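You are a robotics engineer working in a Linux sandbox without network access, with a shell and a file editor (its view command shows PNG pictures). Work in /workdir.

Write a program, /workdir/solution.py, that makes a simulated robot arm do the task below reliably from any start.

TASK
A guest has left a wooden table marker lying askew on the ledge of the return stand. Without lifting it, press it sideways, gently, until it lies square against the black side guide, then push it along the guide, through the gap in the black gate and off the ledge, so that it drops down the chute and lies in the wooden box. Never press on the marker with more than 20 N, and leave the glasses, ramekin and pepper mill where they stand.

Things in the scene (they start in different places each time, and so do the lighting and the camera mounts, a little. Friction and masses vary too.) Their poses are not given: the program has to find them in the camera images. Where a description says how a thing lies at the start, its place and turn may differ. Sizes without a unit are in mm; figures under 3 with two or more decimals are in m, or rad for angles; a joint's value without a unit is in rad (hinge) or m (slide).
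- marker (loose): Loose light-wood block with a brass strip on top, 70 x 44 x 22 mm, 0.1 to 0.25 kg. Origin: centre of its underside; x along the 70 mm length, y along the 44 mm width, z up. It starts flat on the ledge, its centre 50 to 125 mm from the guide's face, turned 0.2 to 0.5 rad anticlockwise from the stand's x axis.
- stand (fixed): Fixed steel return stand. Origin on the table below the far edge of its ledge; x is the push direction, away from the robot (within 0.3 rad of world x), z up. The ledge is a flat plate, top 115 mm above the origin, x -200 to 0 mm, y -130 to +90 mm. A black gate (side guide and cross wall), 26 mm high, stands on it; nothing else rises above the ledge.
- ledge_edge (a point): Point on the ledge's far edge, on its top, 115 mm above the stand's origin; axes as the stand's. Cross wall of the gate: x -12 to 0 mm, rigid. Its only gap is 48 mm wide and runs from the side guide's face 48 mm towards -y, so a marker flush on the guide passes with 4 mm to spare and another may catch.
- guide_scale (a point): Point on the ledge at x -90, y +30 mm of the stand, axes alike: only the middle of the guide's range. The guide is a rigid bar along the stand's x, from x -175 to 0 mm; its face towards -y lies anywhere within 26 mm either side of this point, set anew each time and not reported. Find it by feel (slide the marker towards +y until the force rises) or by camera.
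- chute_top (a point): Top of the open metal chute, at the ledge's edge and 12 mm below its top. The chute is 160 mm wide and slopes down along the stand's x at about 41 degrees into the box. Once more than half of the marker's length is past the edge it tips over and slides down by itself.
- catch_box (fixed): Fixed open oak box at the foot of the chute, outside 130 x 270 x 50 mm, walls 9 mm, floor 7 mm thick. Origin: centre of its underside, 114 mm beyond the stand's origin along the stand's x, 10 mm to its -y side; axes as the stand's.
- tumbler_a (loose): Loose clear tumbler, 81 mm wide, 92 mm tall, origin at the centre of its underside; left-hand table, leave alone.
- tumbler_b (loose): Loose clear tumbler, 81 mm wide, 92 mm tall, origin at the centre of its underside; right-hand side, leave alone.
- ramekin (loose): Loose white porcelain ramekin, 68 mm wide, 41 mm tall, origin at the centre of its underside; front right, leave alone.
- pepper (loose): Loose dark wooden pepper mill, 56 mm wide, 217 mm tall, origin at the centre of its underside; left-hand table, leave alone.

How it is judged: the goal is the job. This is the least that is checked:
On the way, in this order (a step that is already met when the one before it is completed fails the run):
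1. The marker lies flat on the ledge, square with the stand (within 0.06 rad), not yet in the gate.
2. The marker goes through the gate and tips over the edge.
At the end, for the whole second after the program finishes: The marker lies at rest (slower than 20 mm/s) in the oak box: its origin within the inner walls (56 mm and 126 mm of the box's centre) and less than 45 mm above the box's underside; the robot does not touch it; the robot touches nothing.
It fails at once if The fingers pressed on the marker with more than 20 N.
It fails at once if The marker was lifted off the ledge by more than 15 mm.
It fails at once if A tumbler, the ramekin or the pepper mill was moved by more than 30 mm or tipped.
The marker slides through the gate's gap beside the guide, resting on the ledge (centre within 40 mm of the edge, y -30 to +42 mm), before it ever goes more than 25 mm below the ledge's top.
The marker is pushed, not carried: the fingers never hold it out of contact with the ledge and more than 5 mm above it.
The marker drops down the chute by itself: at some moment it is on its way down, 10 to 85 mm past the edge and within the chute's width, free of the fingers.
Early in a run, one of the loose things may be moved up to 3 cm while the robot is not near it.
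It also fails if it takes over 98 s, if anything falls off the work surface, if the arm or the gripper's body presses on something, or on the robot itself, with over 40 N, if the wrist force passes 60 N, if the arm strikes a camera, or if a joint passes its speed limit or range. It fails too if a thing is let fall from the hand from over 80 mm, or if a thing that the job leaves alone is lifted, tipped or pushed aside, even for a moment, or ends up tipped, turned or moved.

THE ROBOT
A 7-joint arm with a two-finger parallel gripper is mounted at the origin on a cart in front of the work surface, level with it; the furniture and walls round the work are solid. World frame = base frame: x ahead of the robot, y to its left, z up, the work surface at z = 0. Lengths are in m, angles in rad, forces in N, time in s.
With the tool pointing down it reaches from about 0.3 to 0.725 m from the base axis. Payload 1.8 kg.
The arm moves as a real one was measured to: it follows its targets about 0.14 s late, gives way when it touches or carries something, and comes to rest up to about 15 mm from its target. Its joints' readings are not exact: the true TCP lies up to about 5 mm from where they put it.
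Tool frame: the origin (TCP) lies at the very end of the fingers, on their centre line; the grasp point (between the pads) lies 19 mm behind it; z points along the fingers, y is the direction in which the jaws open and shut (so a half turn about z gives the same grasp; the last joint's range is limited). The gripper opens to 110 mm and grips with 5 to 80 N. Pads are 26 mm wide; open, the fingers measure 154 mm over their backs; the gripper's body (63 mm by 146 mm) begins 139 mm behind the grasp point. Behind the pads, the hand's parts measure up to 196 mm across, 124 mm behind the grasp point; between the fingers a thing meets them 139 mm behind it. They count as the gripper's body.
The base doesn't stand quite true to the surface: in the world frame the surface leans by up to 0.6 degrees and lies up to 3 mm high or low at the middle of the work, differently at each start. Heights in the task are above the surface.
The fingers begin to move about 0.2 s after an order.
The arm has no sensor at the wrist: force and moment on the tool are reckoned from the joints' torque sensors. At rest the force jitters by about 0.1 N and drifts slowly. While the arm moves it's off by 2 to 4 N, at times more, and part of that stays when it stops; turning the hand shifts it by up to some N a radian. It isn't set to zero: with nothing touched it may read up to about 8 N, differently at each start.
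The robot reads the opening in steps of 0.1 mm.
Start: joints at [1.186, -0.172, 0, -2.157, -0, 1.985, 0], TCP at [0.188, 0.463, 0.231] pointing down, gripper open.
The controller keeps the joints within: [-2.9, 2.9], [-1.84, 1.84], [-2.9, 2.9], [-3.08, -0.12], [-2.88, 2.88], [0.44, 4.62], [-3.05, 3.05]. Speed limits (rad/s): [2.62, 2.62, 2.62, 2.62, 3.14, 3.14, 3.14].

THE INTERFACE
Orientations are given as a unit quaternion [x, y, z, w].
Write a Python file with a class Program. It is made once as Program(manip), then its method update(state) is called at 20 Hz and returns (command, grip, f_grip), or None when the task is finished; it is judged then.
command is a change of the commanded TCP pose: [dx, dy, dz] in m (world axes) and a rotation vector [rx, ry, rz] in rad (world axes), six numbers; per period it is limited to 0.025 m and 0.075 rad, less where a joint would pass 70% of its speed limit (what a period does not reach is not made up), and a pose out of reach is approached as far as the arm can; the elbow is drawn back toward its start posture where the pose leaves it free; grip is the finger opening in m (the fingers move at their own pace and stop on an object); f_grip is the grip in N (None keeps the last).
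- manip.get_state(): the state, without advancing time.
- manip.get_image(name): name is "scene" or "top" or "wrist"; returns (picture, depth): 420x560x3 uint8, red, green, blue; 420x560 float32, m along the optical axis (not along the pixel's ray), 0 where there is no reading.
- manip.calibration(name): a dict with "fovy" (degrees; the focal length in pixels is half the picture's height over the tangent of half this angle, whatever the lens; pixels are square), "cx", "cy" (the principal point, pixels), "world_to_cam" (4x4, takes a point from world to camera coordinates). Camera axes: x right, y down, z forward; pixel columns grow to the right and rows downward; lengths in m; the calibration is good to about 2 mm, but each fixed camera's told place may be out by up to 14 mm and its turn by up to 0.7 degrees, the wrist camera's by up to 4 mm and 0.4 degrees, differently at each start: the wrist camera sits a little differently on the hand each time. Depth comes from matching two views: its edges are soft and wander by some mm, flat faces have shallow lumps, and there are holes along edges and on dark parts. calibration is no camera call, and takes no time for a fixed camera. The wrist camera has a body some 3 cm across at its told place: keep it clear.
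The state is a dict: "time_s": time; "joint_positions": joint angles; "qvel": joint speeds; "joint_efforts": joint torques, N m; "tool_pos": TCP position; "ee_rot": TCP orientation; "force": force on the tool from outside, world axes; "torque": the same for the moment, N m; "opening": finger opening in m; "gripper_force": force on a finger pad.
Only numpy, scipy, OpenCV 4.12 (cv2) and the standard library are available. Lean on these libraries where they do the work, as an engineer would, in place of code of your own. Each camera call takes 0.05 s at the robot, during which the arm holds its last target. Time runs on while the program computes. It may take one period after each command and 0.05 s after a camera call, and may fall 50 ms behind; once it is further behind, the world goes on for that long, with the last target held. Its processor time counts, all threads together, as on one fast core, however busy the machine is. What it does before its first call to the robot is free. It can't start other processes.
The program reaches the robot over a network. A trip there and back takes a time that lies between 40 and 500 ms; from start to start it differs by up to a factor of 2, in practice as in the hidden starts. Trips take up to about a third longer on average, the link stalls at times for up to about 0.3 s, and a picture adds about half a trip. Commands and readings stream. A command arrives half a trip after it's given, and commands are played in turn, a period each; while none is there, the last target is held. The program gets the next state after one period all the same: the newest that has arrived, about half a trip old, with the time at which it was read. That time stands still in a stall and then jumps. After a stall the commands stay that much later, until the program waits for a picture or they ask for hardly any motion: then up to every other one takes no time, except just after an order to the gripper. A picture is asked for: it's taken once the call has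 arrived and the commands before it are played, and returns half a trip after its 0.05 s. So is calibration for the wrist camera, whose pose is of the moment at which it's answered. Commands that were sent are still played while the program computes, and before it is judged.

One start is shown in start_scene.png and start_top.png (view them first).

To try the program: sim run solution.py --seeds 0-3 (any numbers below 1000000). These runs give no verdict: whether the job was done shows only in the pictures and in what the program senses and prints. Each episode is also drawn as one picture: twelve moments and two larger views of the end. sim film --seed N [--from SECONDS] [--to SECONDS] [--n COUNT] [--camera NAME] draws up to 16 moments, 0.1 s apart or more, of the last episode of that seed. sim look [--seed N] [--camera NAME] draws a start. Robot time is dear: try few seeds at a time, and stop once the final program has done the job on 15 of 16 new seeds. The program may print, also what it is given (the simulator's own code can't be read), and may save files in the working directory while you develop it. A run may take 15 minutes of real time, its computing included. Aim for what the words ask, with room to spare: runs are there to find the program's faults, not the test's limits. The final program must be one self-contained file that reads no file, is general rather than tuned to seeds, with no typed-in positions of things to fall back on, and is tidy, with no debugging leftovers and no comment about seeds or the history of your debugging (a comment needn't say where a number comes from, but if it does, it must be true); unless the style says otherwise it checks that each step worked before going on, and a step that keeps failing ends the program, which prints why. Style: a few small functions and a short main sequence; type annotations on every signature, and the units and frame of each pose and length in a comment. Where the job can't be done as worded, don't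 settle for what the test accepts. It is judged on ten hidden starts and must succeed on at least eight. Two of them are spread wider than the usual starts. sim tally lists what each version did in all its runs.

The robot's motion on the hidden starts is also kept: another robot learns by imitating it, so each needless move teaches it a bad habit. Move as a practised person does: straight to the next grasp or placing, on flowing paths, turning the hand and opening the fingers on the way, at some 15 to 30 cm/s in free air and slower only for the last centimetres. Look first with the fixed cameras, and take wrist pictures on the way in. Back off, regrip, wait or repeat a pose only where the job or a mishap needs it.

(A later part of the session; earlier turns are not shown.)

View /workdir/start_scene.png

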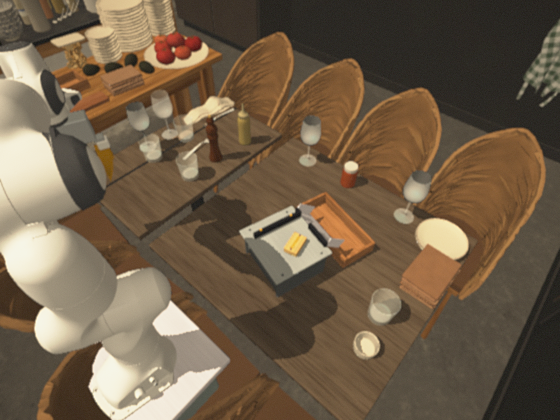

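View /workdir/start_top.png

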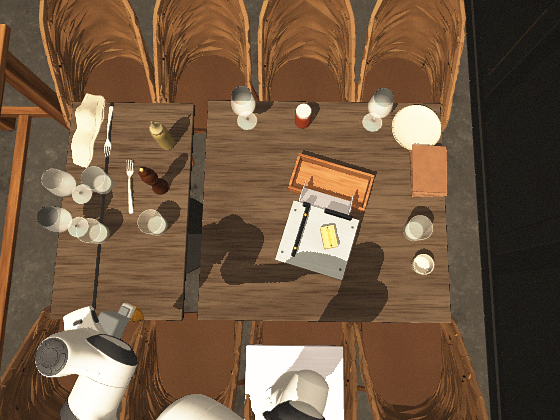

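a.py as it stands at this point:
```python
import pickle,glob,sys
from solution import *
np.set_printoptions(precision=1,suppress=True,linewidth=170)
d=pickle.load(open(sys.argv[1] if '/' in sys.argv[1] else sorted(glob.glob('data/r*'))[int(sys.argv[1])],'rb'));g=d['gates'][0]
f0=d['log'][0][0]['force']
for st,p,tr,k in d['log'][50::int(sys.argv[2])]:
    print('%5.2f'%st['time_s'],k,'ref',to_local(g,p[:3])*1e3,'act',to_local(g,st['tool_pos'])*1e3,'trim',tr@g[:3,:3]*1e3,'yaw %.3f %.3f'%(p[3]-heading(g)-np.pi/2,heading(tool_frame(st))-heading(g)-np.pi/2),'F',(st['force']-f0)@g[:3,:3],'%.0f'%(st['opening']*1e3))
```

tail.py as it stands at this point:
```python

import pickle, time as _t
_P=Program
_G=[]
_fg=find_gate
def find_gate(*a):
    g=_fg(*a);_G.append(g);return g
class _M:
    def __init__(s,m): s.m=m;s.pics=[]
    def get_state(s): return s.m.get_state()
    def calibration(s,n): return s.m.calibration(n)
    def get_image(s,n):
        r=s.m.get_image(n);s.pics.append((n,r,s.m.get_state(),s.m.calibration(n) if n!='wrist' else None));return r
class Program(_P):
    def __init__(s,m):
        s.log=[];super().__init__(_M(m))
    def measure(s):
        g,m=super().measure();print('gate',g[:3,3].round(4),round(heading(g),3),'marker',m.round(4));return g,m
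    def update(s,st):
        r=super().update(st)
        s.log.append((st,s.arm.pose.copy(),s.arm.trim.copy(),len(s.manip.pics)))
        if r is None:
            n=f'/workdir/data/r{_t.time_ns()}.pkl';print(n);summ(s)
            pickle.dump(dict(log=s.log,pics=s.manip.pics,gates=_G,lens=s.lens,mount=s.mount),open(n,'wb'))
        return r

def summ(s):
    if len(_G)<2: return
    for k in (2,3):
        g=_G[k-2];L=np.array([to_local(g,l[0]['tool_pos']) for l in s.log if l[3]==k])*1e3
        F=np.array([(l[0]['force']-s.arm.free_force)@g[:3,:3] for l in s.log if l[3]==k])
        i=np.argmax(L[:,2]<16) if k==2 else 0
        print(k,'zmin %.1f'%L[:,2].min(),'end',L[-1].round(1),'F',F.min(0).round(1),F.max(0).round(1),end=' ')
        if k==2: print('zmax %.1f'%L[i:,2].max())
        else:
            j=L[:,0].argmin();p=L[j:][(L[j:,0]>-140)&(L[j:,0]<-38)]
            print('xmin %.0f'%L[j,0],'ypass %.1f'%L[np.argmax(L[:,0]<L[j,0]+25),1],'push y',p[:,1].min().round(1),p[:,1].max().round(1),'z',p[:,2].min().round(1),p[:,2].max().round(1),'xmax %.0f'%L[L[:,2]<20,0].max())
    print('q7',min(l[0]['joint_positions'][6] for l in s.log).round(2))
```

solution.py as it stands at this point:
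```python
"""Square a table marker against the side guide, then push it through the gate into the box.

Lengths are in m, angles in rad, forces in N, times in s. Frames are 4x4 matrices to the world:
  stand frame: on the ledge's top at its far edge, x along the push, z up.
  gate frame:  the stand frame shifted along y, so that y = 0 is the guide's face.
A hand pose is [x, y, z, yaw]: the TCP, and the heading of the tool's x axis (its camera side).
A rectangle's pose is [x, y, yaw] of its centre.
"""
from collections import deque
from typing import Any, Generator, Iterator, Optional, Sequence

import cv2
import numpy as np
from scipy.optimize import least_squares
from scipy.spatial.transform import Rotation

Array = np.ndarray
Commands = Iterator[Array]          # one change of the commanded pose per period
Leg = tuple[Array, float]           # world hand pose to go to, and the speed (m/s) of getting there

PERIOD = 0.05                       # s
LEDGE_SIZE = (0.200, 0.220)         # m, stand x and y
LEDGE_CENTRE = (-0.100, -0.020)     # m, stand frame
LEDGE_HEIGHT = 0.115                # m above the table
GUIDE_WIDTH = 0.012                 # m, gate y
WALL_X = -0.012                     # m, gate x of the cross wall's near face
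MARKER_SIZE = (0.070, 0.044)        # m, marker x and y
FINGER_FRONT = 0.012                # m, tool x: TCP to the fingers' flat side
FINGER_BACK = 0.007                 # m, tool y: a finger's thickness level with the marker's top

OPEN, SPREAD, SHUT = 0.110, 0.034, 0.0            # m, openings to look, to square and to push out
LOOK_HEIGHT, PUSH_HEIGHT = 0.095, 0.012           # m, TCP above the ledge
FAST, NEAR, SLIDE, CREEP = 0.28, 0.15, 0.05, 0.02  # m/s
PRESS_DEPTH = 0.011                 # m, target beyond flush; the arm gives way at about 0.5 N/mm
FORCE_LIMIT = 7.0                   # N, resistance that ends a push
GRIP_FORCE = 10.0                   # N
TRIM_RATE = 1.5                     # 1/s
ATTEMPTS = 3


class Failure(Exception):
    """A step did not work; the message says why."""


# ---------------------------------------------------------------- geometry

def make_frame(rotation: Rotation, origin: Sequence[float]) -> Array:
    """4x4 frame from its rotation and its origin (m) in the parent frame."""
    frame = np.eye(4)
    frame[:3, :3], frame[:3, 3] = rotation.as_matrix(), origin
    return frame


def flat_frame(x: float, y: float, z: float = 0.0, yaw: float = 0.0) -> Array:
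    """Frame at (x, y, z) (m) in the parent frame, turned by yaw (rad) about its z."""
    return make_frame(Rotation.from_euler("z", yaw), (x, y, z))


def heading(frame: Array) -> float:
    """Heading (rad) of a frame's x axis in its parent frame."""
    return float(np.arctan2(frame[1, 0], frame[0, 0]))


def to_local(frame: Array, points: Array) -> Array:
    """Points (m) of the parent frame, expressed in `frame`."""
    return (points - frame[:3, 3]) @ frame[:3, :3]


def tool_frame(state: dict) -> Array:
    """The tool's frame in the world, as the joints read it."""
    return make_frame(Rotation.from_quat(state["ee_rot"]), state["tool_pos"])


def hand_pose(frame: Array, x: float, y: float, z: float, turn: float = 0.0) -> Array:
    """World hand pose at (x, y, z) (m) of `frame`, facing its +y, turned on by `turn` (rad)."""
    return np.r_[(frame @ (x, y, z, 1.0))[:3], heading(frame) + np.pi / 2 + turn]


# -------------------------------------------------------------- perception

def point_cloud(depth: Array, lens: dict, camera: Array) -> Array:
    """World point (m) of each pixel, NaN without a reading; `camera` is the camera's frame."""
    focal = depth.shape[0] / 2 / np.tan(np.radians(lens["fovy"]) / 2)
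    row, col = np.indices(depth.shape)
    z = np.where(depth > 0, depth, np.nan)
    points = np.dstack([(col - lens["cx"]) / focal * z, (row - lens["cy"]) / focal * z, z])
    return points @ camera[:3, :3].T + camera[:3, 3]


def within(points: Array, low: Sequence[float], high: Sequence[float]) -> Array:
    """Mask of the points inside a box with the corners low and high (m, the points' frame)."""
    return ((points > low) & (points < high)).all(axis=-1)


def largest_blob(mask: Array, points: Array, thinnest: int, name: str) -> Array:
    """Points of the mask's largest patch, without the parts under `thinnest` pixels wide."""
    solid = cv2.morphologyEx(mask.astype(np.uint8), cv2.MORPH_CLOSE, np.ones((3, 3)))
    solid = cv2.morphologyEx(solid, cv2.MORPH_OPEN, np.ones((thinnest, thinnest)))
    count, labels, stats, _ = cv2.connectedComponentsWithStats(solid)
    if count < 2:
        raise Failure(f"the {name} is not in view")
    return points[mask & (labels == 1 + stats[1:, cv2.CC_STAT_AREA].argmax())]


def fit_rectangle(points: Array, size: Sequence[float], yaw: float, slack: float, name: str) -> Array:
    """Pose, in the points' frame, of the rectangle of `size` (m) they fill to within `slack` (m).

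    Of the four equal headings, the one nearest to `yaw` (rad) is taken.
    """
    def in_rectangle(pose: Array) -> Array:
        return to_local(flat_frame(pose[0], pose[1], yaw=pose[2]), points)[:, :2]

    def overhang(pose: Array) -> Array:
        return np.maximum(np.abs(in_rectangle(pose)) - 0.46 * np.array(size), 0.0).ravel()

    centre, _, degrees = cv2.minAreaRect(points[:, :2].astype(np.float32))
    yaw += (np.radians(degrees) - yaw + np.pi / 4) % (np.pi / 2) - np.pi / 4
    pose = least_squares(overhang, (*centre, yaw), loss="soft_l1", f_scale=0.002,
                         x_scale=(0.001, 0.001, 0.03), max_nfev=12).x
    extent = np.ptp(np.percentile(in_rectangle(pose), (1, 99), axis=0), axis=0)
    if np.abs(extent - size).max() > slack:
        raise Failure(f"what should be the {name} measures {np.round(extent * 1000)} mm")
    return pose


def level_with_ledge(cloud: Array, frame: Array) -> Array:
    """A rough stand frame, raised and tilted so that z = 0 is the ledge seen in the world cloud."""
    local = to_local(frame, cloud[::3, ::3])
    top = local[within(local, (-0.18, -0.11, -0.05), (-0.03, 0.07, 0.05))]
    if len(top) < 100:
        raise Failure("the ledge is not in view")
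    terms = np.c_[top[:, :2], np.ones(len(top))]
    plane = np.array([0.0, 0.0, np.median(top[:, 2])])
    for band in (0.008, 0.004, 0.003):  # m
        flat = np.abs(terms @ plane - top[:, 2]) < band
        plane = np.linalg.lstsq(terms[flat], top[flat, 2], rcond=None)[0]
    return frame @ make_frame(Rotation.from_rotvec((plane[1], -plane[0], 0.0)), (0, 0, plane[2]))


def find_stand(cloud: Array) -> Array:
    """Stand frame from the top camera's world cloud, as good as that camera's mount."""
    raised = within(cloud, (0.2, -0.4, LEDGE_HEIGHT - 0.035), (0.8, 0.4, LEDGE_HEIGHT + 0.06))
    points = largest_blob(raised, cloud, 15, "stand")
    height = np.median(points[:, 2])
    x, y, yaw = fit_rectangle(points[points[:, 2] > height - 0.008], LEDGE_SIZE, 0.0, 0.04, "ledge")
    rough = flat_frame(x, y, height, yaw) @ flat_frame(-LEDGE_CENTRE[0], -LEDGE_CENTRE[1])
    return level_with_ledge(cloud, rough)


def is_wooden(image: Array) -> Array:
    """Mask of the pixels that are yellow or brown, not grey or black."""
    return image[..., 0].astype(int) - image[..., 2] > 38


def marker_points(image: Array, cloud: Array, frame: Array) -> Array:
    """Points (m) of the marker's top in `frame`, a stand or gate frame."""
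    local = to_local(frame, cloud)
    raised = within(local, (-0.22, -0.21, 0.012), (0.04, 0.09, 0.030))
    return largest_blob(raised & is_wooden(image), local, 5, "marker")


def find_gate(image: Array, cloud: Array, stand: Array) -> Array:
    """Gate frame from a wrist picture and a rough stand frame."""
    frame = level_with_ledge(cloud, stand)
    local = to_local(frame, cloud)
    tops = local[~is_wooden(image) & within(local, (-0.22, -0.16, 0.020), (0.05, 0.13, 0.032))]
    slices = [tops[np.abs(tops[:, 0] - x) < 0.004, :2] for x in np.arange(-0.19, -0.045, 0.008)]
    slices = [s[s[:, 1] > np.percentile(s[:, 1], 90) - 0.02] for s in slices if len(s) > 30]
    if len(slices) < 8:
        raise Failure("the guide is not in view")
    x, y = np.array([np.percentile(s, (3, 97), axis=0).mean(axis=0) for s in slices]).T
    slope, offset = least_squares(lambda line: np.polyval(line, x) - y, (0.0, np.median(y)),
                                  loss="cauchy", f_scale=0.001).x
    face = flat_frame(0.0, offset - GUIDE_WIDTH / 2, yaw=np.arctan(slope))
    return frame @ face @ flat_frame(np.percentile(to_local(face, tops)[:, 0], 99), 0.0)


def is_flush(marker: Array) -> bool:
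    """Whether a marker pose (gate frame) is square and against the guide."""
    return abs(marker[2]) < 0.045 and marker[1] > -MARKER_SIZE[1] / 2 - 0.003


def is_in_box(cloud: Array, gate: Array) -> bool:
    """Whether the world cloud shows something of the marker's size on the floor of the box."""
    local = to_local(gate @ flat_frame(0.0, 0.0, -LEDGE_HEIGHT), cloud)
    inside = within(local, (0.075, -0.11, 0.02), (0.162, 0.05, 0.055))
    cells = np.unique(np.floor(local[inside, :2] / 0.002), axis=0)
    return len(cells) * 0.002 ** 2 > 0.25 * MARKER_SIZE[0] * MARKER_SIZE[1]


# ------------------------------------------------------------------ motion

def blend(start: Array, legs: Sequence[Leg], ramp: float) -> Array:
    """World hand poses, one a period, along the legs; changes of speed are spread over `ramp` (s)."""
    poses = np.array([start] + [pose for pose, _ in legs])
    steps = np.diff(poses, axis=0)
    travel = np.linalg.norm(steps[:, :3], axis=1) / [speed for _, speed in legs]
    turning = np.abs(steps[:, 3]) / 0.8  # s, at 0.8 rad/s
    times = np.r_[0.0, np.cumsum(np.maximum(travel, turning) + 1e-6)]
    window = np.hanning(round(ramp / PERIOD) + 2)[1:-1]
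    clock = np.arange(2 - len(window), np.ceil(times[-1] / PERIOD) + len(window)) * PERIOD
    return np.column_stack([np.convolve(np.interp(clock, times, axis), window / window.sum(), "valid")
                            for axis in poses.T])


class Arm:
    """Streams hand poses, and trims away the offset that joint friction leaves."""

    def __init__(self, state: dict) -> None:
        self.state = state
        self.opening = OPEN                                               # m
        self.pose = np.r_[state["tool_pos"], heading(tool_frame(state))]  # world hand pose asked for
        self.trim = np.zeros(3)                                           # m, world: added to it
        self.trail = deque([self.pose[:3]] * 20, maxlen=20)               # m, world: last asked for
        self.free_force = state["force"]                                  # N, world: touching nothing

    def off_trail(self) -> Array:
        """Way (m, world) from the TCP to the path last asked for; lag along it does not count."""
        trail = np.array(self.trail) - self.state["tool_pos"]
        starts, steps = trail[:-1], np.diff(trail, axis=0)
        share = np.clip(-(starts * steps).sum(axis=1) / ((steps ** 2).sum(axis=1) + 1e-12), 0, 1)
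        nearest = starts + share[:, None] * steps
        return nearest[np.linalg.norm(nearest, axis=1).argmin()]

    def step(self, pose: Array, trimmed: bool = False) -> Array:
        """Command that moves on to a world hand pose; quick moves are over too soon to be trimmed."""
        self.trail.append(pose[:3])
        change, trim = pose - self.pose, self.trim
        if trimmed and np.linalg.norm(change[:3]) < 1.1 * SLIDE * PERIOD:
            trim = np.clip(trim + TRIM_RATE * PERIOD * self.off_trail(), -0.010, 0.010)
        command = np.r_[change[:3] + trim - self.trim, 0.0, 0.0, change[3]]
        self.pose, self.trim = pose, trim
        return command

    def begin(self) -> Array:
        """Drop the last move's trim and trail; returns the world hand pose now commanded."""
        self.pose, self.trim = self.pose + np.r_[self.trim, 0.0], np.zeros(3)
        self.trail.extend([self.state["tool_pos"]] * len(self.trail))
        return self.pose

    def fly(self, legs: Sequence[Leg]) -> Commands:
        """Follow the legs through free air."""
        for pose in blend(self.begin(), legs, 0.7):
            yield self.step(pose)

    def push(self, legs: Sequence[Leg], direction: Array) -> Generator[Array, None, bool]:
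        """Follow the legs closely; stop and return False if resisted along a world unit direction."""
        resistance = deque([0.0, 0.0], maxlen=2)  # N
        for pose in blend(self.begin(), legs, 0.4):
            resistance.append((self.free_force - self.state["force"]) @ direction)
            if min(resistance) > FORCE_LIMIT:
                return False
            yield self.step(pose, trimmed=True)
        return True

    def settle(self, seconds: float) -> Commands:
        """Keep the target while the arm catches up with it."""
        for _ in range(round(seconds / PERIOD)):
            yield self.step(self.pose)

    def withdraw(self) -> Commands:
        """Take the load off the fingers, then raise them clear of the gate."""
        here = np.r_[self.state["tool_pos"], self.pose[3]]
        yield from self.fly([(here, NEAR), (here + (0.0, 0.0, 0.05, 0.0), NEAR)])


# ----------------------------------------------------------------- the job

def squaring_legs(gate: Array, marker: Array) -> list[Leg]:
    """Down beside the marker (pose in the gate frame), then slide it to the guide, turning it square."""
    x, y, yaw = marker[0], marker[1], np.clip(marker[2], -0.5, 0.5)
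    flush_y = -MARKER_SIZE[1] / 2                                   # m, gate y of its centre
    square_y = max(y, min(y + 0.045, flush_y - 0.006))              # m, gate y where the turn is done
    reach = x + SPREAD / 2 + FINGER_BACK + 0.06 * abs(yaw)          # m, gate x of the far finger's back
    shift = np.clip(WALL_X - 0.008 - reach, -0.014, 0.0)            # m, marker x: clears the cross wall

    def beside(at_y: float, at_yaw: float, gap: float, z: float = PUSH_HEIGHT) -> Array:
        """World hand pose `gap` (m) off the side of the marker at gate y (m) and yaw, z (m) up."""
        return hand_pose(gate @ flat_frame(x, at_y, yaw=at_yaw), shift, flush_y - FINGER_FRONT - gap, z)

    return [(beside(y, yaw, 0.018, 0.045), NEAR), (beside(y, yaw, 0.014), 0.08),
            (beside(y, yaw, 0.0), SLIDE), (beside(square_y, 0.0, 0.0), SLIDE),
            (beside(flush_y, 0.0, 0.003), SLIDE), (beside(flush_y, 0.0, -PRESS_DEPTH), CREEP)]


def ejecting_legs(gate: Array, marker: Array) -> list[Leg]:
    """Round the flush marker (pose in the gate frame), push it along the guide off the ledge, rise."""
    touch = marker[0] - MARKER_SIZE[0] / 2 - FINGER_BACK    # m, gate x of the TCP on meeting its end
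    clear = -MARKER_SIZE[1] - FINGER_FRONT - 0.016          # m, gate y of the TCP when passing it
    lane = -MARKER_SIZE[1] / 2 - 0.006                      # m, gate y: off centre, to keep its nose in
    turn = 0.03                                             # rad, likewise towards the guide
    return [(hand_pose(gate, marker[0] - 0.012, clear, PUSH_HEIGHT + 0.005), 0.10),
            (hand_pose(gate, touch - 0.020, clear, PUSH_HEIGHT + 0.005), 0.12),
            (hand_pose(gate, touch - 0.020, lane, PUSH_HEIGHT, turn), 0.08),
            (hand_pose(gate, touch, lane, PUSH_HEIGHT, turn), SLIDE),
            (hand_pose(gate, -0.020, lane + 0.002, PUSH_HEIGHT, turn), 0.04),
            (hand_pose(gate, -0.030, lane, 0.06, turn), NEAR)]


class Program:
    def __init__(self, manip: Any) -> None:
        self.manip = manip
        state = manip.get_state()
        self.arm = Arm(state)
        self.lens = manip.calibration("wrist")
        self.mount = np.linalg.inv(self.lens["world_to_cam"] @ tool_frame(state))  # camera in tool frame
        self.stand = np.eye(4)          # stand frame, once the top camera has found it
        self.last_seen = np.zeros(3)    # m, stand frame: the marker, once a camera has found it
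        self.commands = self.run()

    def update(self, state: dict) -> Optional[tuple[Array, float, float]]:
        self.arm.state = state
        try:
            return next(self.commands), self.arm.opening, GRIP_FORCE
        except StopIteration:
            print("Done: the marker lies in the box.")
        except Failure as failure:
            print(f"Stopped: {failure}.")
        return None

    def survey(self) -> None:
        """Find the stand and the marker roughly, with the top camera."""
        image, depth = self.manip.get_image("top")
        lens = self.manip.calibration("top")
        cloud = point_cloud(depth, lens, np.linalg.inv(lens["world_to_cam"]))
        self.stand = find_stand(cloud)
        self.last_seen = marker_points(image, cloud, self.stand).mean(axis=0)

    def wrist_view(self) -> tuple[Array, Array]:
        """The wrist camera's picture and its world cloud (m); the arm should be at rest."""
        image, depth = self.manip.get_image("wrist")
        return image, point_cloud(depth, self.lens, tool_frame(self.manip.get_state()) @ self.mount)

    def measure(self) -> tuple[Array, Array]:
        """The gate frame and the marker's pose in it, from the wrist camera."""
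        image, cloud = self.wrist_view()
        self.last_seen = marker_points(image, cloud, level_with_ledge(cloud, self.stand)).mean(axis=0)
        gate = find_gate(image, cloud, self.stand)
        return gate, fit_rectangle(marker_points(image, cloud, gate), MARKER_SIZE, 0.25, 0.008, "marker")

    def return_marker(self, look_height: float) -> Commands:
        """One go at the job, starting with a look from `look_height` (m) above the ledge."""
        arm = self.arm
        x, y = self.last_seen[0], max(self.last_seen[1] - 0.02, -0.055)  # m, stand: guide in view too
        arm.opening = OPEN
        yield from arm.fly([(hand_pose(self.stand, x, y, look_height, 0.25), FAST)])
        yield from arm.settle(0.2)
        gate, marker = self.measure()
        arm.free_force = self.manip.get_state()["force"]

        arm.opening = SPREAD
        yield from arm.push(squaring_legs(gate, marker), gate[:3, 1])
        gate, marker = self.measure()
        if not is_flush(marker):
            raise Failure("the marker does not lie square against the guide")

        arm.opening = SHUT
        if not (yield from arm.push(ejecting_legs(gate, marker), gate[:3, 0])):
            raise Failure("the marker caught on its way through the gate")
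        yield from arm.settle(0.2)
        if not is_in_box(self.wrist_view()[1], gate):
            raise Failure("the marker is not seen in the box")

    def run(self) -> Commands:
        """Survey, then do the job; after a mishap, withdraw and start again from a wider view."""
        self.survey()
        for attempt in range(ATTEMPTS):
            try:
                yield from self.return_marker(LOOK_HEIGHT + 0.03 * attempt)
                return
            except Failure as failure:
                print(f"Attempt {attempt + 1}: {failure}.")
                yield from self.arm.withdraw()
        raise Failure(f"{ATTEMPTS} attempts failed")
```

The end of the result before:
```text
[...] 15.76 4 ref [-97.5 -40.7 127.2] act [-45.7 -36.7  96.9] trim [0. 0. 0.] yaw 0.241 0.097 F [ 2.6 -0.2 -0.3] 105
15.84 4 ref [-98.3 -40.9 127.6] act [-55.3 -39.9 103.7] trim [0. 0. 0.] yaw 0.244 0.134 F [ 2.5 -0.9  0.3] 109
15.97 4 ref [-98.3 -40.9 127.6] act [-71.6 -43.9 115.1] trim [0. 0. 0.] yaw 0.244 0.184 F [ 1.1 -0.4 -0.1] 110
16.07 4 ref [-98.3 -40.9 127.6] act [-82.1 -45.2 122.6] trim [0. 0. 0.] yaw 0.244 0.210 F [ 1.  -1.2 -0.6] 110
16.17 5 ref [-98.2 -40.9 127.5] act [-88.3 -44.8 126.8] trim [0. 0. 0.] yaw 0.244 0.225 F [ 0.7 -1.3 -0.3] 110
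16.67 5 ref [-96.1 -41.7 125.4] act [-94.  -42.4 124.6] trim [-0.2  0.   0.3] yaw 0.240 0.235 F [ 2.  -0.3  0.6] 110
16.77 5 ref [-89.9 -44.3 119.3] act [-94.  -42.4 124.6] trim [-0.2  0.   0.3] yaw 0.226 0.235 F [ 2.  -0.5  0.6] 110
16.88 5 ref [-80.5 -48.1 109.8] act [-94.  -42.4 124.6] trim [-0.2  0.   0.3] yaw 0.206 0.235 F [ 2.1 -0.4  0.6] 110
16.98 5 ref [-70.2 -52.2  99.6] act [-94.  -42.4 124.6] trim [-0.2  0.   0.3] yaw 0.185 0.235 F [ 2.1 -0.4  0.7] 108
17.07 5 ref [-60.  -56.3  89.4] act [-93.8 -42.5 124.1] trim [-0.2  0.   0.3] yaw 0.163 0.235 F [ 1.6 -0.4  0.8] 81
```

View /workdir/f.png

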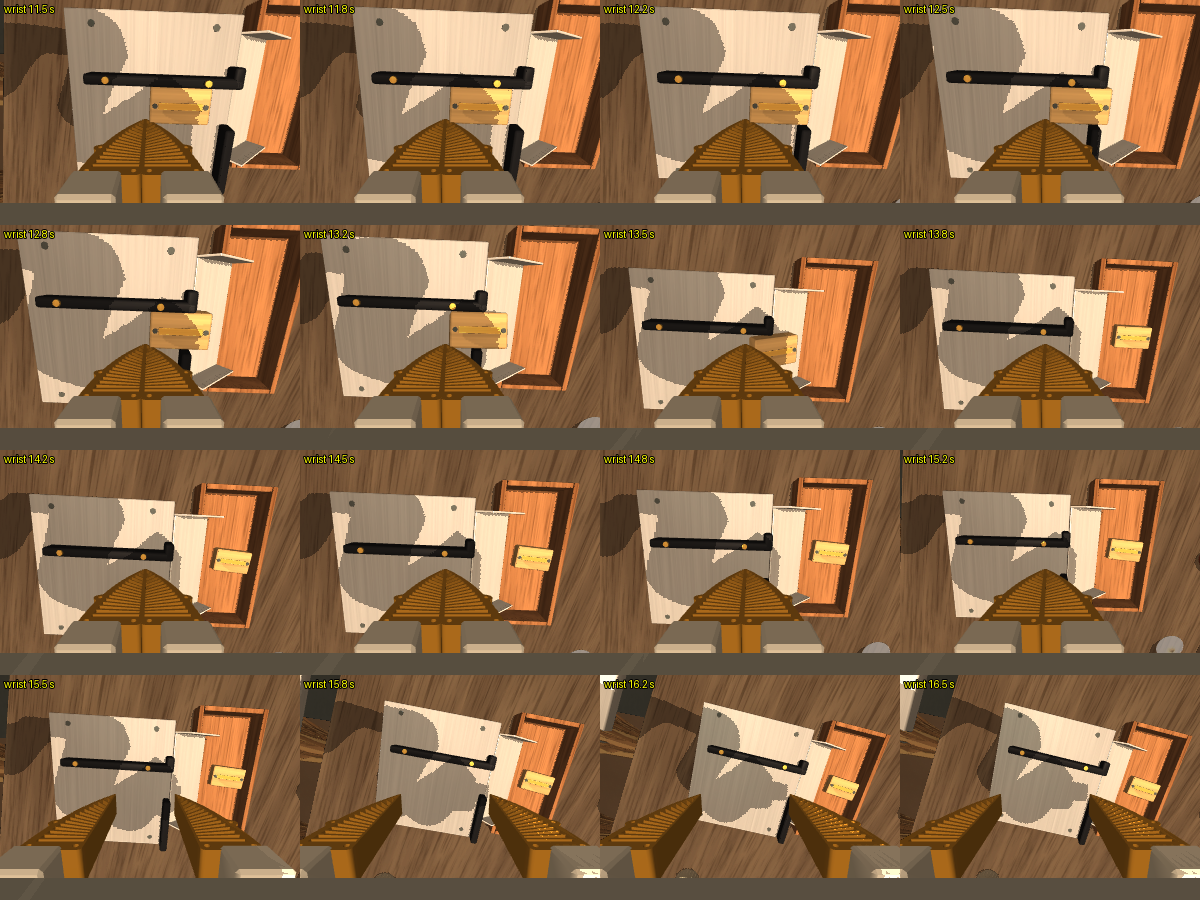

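```bash
cd /workdir; cat > t3.py <<'E'
import pickle,glob
from solution import *
for f in sorted(glob.glob('data/r*')):
    d=pickle.load(open(f,'rb'));P=d['pics'];o=[]
    for k in (1,2):
        n,(im,dp),st,_=P[k];L=point_cloud(dp,d['lens'],d['mount'])
        p=L[within(L,(0,-.12,-.07),(.03,.12,-.025))]
        l,r=p[p[:,1]<0],p[p[:,1]>0]
        o+=[np.percentile(p[:,0],75),(np.median(l[:,1])+np.median(r[:,1]))/2,(np.percentile(l[:,1],5)+np.percentile(r[:,1],95))/2]
    g=d['gates'][1];m=fit_rectangle(marker_points(im,point_cloud(dp,d['lens'],tool_frame(st)@d['mount']),g),MARKER_SIZE,.25,.01,'')
    print(np.round(np.array(o)*1e3,1),'contact',round((m[1]-.022-to_local(g,st['tool_pos'])[1])*1e3,1))
E
python t3.py
```

```text
[10.1  1.4  1.  10.2  1.3  1.4] contact 9.8
[11.2 -1.8 -2.4 11.3 -1.9 -2.1] contact 11.2
[10.1  1.3  1.1 10.2  1.5  1. ] contact 9.9
[12.8  0.9  0.8 13.   0.8  0.6] contact 13.0
[10.7  1.7  1.8 10.9  1.8  1.6] contact 10.5
[13.5  0.5  0.4 13.7  1.   0.5] contact 13.6
[15.5  1.9  1.5 15.7  1.8  1. ] contact 16.3
[12.6  2.   1.7 12.8  2.   1.6] contact 13.4
[12.8  0.9  0.8 13.   1.   1. ] contact 13.5
[10.1  1.3  1.1 10.2  1.5  1.1] contact 10.6
[14.9  1.   0.5 15.1  0.7  0.5] contact 15.2
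```

```bash
cd /workdir; python - <<'E'
s=open('solution.py').read()
def rep(a,b):
    global s
    assert s.count(a)==1,a
    s=s.replace(a,b)
rep('FINGER_FRONT = 0.012 ','FINGER_FRONT = 0.013 ')
rep('FINGER_BACK = 0.007 ','FINGER_BACK = 0.008 ')
rep('''OPEN, SPREAD, SHUT = 0.110, 0.034, 0.0            # m, openings to look, to square and to push out
LOOK_HEIGHT, PUSH_HEIGHT = 0.095, 0.012           # m, TCP above the ledge
''','''OPEN, SPREAD = 0.110, 0.034                        # m, openings for looking and for pushing
LOOK_HEIGHT, PUSH_HEIGHT = 0.095, 0.012            # m, TCP above the ledge
''')
rep('FORCE_LIMIT = 7.0 ','FORCE_LIMIT = 8.0 ')
rep('GRIP_FORCE = 10.0','GRIP_FORCE = 20.0')
rep('''def is_flush(''','''def align_with_fingers(cloud: Array) -> Array:
    """A tool-frame cloud (m), shifted along x to put the fingers' flat side where it truly is."""
    fingers = cloud[within(cloud, (0.0, -0.12, -0.07), (0.03, 0.12, -0.025))]
    if len(fingers) < 100:
        raise Failure("the fingers are not in view")
    return cloud + (FINGER_FRONT - np.percentile(fingers[:, 0], 75), 0.0, 0.0)


def is_in_gate(marker: Array) -> bool:
    """Whether a marker pose (gate frame) has its nose in the gate's gap."""
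    return marker[0] + MARKER_SIZE[0] / 2 > WALL_X + 0.005 and marker[1] > -0.032


def is_flush(''')
a=s.index('    def push(');b=s.index('    def settle')
s=s[:a]+'''    def load(self) -> float:
        """Size (N) of the contact force on the tool."""
        return float(np.linalg.norm(self.state["force"] - self.free_force))

    def push(self, legs: Sequence[Leg]) -> Generator[Array, None, bool]:
        """Follow the legs closely; stop and return False if the load rises too high."""
        limit = max(FORCE_LIMIT, self.load() + 1.5)  # N: a move may start from a press
        loads = deque([0.0, 0.0], maxlen=2)          # N
        for pose in blend(self.begin(), legs, 0.4):
            loads.append(self.load())
            if min(loads) > limit:
                return False
            yield self.step(pose, trimmed=True)
        return True

'''+s[b:]
a=s.index('def ejecting_legs');b=s.index('class Program')
s=s[:a]+'''def ejecting_legs(gate: Array, marker: Array, from_above: bool) -> list[Leg]:
    """Get behind the flush marker (pose in the gate frame), push it off with the leading finger, rise.

    The hand starts above the marker, or else at its side, and then goes round its rear corner.
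    """
    lead = SPREAD / 2 + FINGER_BACK                     # m, gate x: TCP to the leading finger's back
    touch = marker[0] - MARKER_SIZE[0] / 2 - lead       # m, gate x of the TCP on meeting the marker
    behind = touch - 0.020                              # m, gate x
    clear = -MARKER_SIZE[1] - FINGER_FRONT - 0.016      # m, gate y of the TCP when passing the marker
    lane = -MARKER_SIZE[1] / 2 - 0.006                  # m, gate y: off centre, to keep its nose in
    turn = 0.03                                         # rad, likewise towards the guide
    if from_above:
        legs = [(hand_pose(gate, behind, lane, 0.05, turn), NEAR)]
    else:
        legs = [(hand_pose(gate, marker[0] - 0.004, clear, PUSH_HEIGHT + 0.005), 0.10),
                (hand_pose(gate, behind, clear, PUSH_HEIGHT + 0.005), NEAR)]
    return legs + [(hand_pose(gate, behind, lane, PUSH_HEIGHT, turn), 0.08),
                   (hand_pose(gate, touch, lane, PUSH_HEIGHT, turn), SLIDE),
                   (hand_pose(gate, -0.012 - lead, lane + 0.002, PUSH_HEIGHT, turn), 0.04),
                   (hand_pose(gate, -0.020 - lead, lane, 0.06, turn), NEAR)]


'''+s[b:]
rep('''        return image, point_cloud(depth, self.lens, tool_frame(self.manip.get_state()) @ self.mount)
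''','''        tool = tool_frame(self.manip.get_state())
        cloud = align_with_fingers(point_cloud(depth, self.lens, self.mount))
        return image, cloud @ tool[:3, :3].T + tool[:3, 3]
''')
rep('''"""World point (m) of each pixel, NaN without a reading; `camera` is the camera's frame."""''','''"""Point (m) of each pixel in the parent frame of `camera`, NaN without a reading."""''')
a=s.index('    def return_marker');b=s.index('    def run(')
s=s[:a]+'''    def confirm_in_box(self, gate: Array) -> Commands:
        """Look into the box, and once more a little later if the marker has not arrived."""
        for wait in (0.2, 0.8):  # s
            yield from self.arm.settle(wait)
            if is_in_box(self.wrist_view()[1], gate):
                return
        raise Failure("the marker is not seen in the box")

    def return_marker(self, look_height: float) -> Commands:
        """One go at the job, starting with a look from `look_height` (m) above the ledge."""
        arm = self.arm
        x, y = self.last_seen[0], max(self.last_seen[1] - 0.02, -0.055)  # m, stand: guide in view too
        arm.opening = OPEN
        yield from arm.fly([(hand_pose(self.stand, x, y, look_height, 0.25), FAST)])
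        yield from arm.settle(0.2)
        gate, marker = self.measure()
        arm.free_force = self.manip.get_state()["force"]

        arm.opening = SPREAD
        in_gate = is_in_gate(marker)
        if not in_gate:
            yield from arm.push(squaring_legs(gate, marker))
            gate, marker = self.measure()
            if not is_flush(marker):
                raise Failure("the marker does not lie square against the guide")

        if not (yield from arm.push(ejecting_legs(gate, marker, from_above=in_gate))):
            raise Failure("something caught on the way to the gate")
        yield from self.confirm_in_box(gate)

'''+s[b:]
rep('''        self.last_seen = marker_points(image, cloud, level_with_ledge(cloud, self.stand)).mean(axis=0)
        gate = find_gate(image, cloud, self.stand)
        return gate, fit_rectangle(marker_points(image, cloud, gate), MARKER_SIZE, 0.25, 0.008, "marker")
''','''        self.last_seen = marker_points(image, cloud, level_with_ledge(cloud, self.stand)).mean(axis=0)
        gate = find_gate(image, cloud, self.stand)
        top = marker_points(image, cloud, gate)[::3]
        return gate, fit_rectangle(top, MARKER_SIZE, 0.25, 0.008, "marker")
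''')
open('solution.py','w').write(s)
t=open('tail.py').read()
t=t.replace("(L[j:,0]>-140)&(L[j:,0]<-38)","(L[j:,0]>-155)&(L[j:,0]<-55)").replace("'xmin %.0f'%L[j,0]","'Fnorm %.1f'%np.linalg.norm(F[25:],axis=1).max(),'xmin %.0f'%L[j,0]")
open('tail.py','w').write(t)
E
cat solution.py tail.py > dev.py; sim run dev.py --seeds 114-115;sim run dev.py --seeds 0; sim film --seed 115 --from 7 --to 13.5 --n 16 --camera wrist; cp $(ls -t pics/part* | head -1) f.png
```

View /workdir/f.png

```text
seed 114: ran (16.08 s, 0.11 s of it while the program computed)
  peaks (forces smoothed over 0.04 s; joint_speed as a share of its limit): {'wrist_N': 2.33, 'joint_speed': 0.31}
  printed:
    gate [ 0.5243 -0.0053  0.1122] 0.125 marker [-0.0916 -0.1012  0.4883]
    gate [ 0.5249 -0.0051  0.112 ] 0.126 marker [-0.0995 -0.0226 -0.0057]
    Done: the marker lies in the box.
    /workdir/data/r1799222278983067929.pkl
    2 zmin 6.4 end [-91.5 -59.8  13.4] F [-1.7 -3.3 -1.1] [0.3 0.6 1.6] zmax 14.7
    3 zmin 8.5 end [-47.3 -27.8  33.5] F [-3.1 -3.4 -2.1] [1.9 0.9 1.7] Fnorm 4.1 xmin -177 ypass -71.2 push y -31.1 -26.2 z 11.1 17.4 xmax -49
    q7 -2.44
seed 115: ran (15.4 s, 0.12 s of it while the program computed)
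  peaks (forces smoothed over 0.04 s; joint_speed as a share of its limit): {'wrist_N': 3.68, 'joint_speed': 0.33}
  printed:
    gate [ 0.5865 -0.0439  0.1116] 0.193 marker [-0.0941 -0.0747  0.4025]
    gate [ 0.5873 -0.0448  0.111 ] 0.192 marker [-0.1003 -0.0224  0.0004]
    Done: the marker lies in the box.
    /workdir/data/r1799222277493732918.pkl
    2 zmin 5.4 end [-92.9 -58.7  13.5] F [-0.5 -1.7 -1.4] [1.9 3.  1.1] zmax 14.3
    3 zmin 7.5 end [-44.5 -29.5  41.9] F [-2.2 -2.4 -1.3] [2.4 2.5 1.5] Fnorm 2.9 xmin -176 ypass -74.9 push y -28.6 -25.7 z 11.1 17.1 xmax -48
    q7 -2.51
seed 114 drawn, picture: /workdir/pics/film_36_114.png
seed 115 drawn, picture: /workdir/pics/film_36_115.png
2 run
seed 0: ran (16.13 s, 0.2 s of it while the program computed)
  peaks (forces smoothed over 0.04 s; joint_speed as a share of its limit): {'wrist_N': 5.89, 'joint_speed': 0.26}
  printed:
    gate [0.6508 0.0578 0.12  ] -0.291 marker [-0.0829 -0.1173  0.2548]
    gate [0.6506 0.0577 0.1195] -0.29 marker [-0.082  -0.0223  0.0005]
    Done: the marker lies in the box.
    /workdir/data/r1799222321888062942.pkl
    2 zmin 10.6 end [-82.3 -57.6  12. ] F [-0.2 -3.1 -0.3] [2.7 1.9 2. ] zmax 13.7
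    3 zmin 8.8 end [-43.  -26.8  31.1] F [-0.4 -5.1 -1. ] [4.5 1.8 2.4] Fnorm 4.3 xmin -164 ypass -67.2 push y -29.7 -24.8 z 11.4 13.0 xmax -46
    q7 -1.68
seed 0 drawn, picture: /workdir/pics/film_37_0.png
1 run
picture: /workdir/pics/part_2_115.png
```

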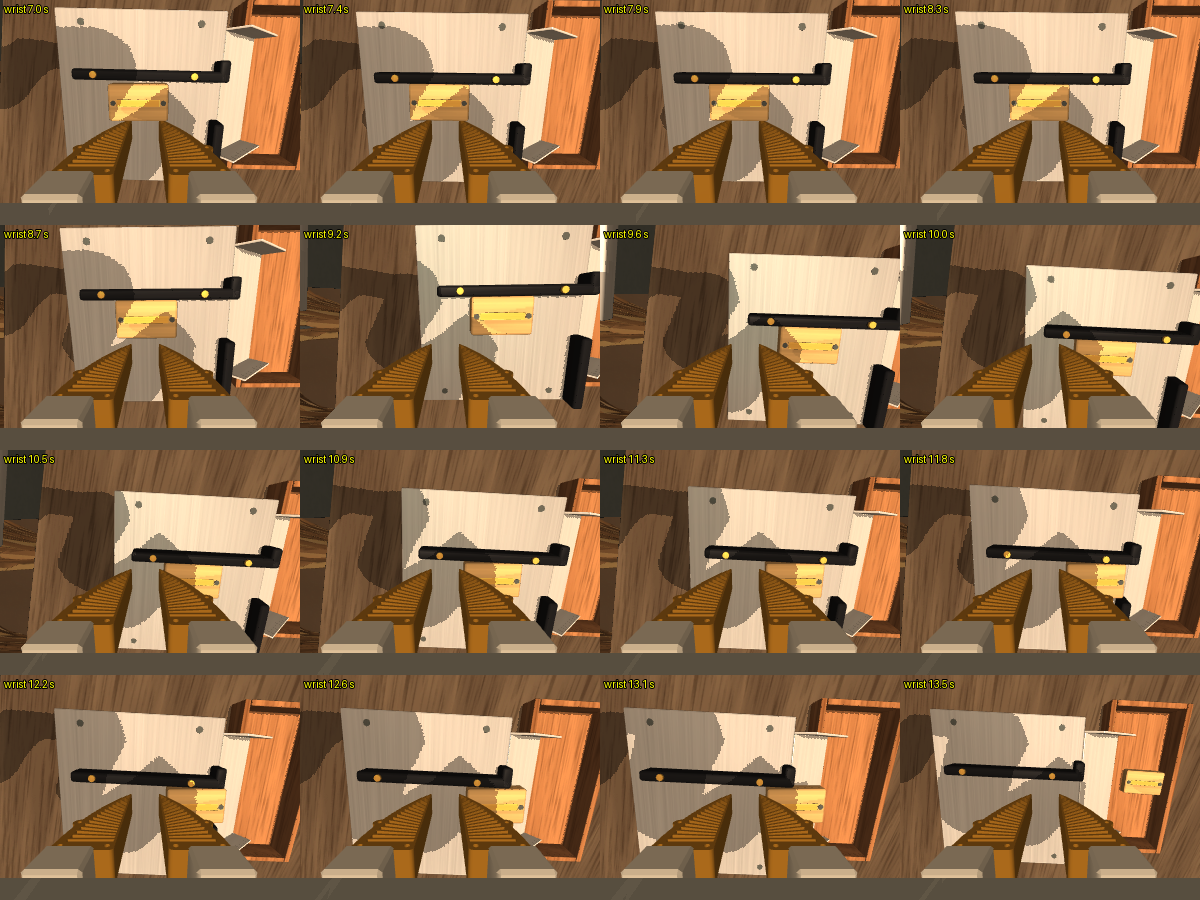

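```bash
cd /workdir; sed -i 's/PRESS_DEPTH = 0.011/PRESS_DEPTH = 0.013/' solution.py; cat solution.py tail.py > dev.py
cp dev.py m1.py; cat >> m1.py <<'E'
_n=[0];_ej=ejecting_legs
def ejecting_legs(g,m,from_above):
    _n[0]+=1;L=_ej(g,m,from_above)
    if _n[0]==1: L[-2:]=[(p-np.r_[g[:3,0]*.04,0],v) for p,v in L[-2:]]
    return L
E
cp dev.py m2.py; cat >> m2.py <<'E'
_n=[0];_sq=squaring_legs;_fl=is_flush;_ej=ejecting_legs
def squaring_legs(g,m):
    _n[0]+=1
    return _sq(g@flat_frame(0,-.045),m+(0,.045,0)) if _n[0]==1 else _sq(g,m)
def is_flush(m): return _n[0]==1 or _fl(m)
def ejecting_legs(g,m,from_above): return _ej(g@flat_frame(0,m[1]+.028) if _n[0]==1 else g,m,from_above)
E
sim run m1.py --seeds 7; sim run m2.py --seeds 101
```

```text
seed 7: ran (24.02 s, 0.16 s of it while the program computed)
  peaks (forces smoothed over 0.04 s; joint_speed as a share of its limit): {'wrist_N': 5.57, 'joint_speed': 0.27}
  printed:
    gate [0.5875 0.1751 0.1193] -0.158 marker [-0.1012 -0.1076  0.3705]
    gate [0.588  0.1742 0.119 ] -0.163 marker [-0.1034 -0.0227  0.0062]
    Attempt 1: the marker is not seen in the box.
    gate [0.5874 0.1745 0.1182] -0.162 marker [-0.0306 -0.0212  0.0526]
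    Done: the marker lies in the box.
    /workdir/data/r1799222390464307304.pkl
    2 zmin 8.7 end [-102.   -58.5    8.8] F [-1.8 -4.1 -1.1] [1.6 2.  2.2] zmax 15.2
    3 zmin 8.9 end [-85.5 -24.6  14.9] F [-1.7 -6.6 -1.2] [1.8 0.4 1.5] Fnorm 2.4 xmin -184 ypass -71.5 push y -28.4 -21.6 z 11.1 14.9 xmax -85
    q7 -1.63
seed 7 drawn, picture: /workdir/pics/film_38_7.png
1 run
seed 101: ran (26.9 s, 0.32 s of it while the program computed)
  peaks (forces smoothed over 0.04 s; joint_speed as a share of its limit): {'wrist_N': 16.35, 'joint_speed': 0.34}
  printed:
    gate [ 0.5895 -0.1143  0.1167] 0.059 marker [-0.0944 -0.1181  0.3638]
    gate [ 0.5894 -0.1142  0.116 ] 0.057 marker [-0.103  -0.0586  0.0151]
    Attempt 1: something caught on the way to the gate.
    gate [ 0.5893 -0.113   0.1163] 0.06 marker [-0.0459 -0.0622 -0.0068]
    gate [ 0.5887 -0.1135  0.1169] 0.057 marker [-0.0484 -0.022   0.0086]
    Done: the marker lies in the box.
    /workdir/data/r1799222455347128397.pkl
    2 zmin 6.1 end [ -94.1 -100.8   13.9] F [-1.4 -1.5 -0.9] [1.6 1.7 1.8] zmax 15.8
    3 zmin 8.0 end [-100.4  -73.2   93. ] F [-14.9  -1.3  -1.7] [2.2 1.9 7.6] Fnorm 16.7 xmin -178 ypass -107.2 push y -73.2 -55.7 z 11.5 93.0 xmax -94
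    q7 -2.55
seed 101 drawn, picture: /workdir/pics/film_39_101.png
1 run
```

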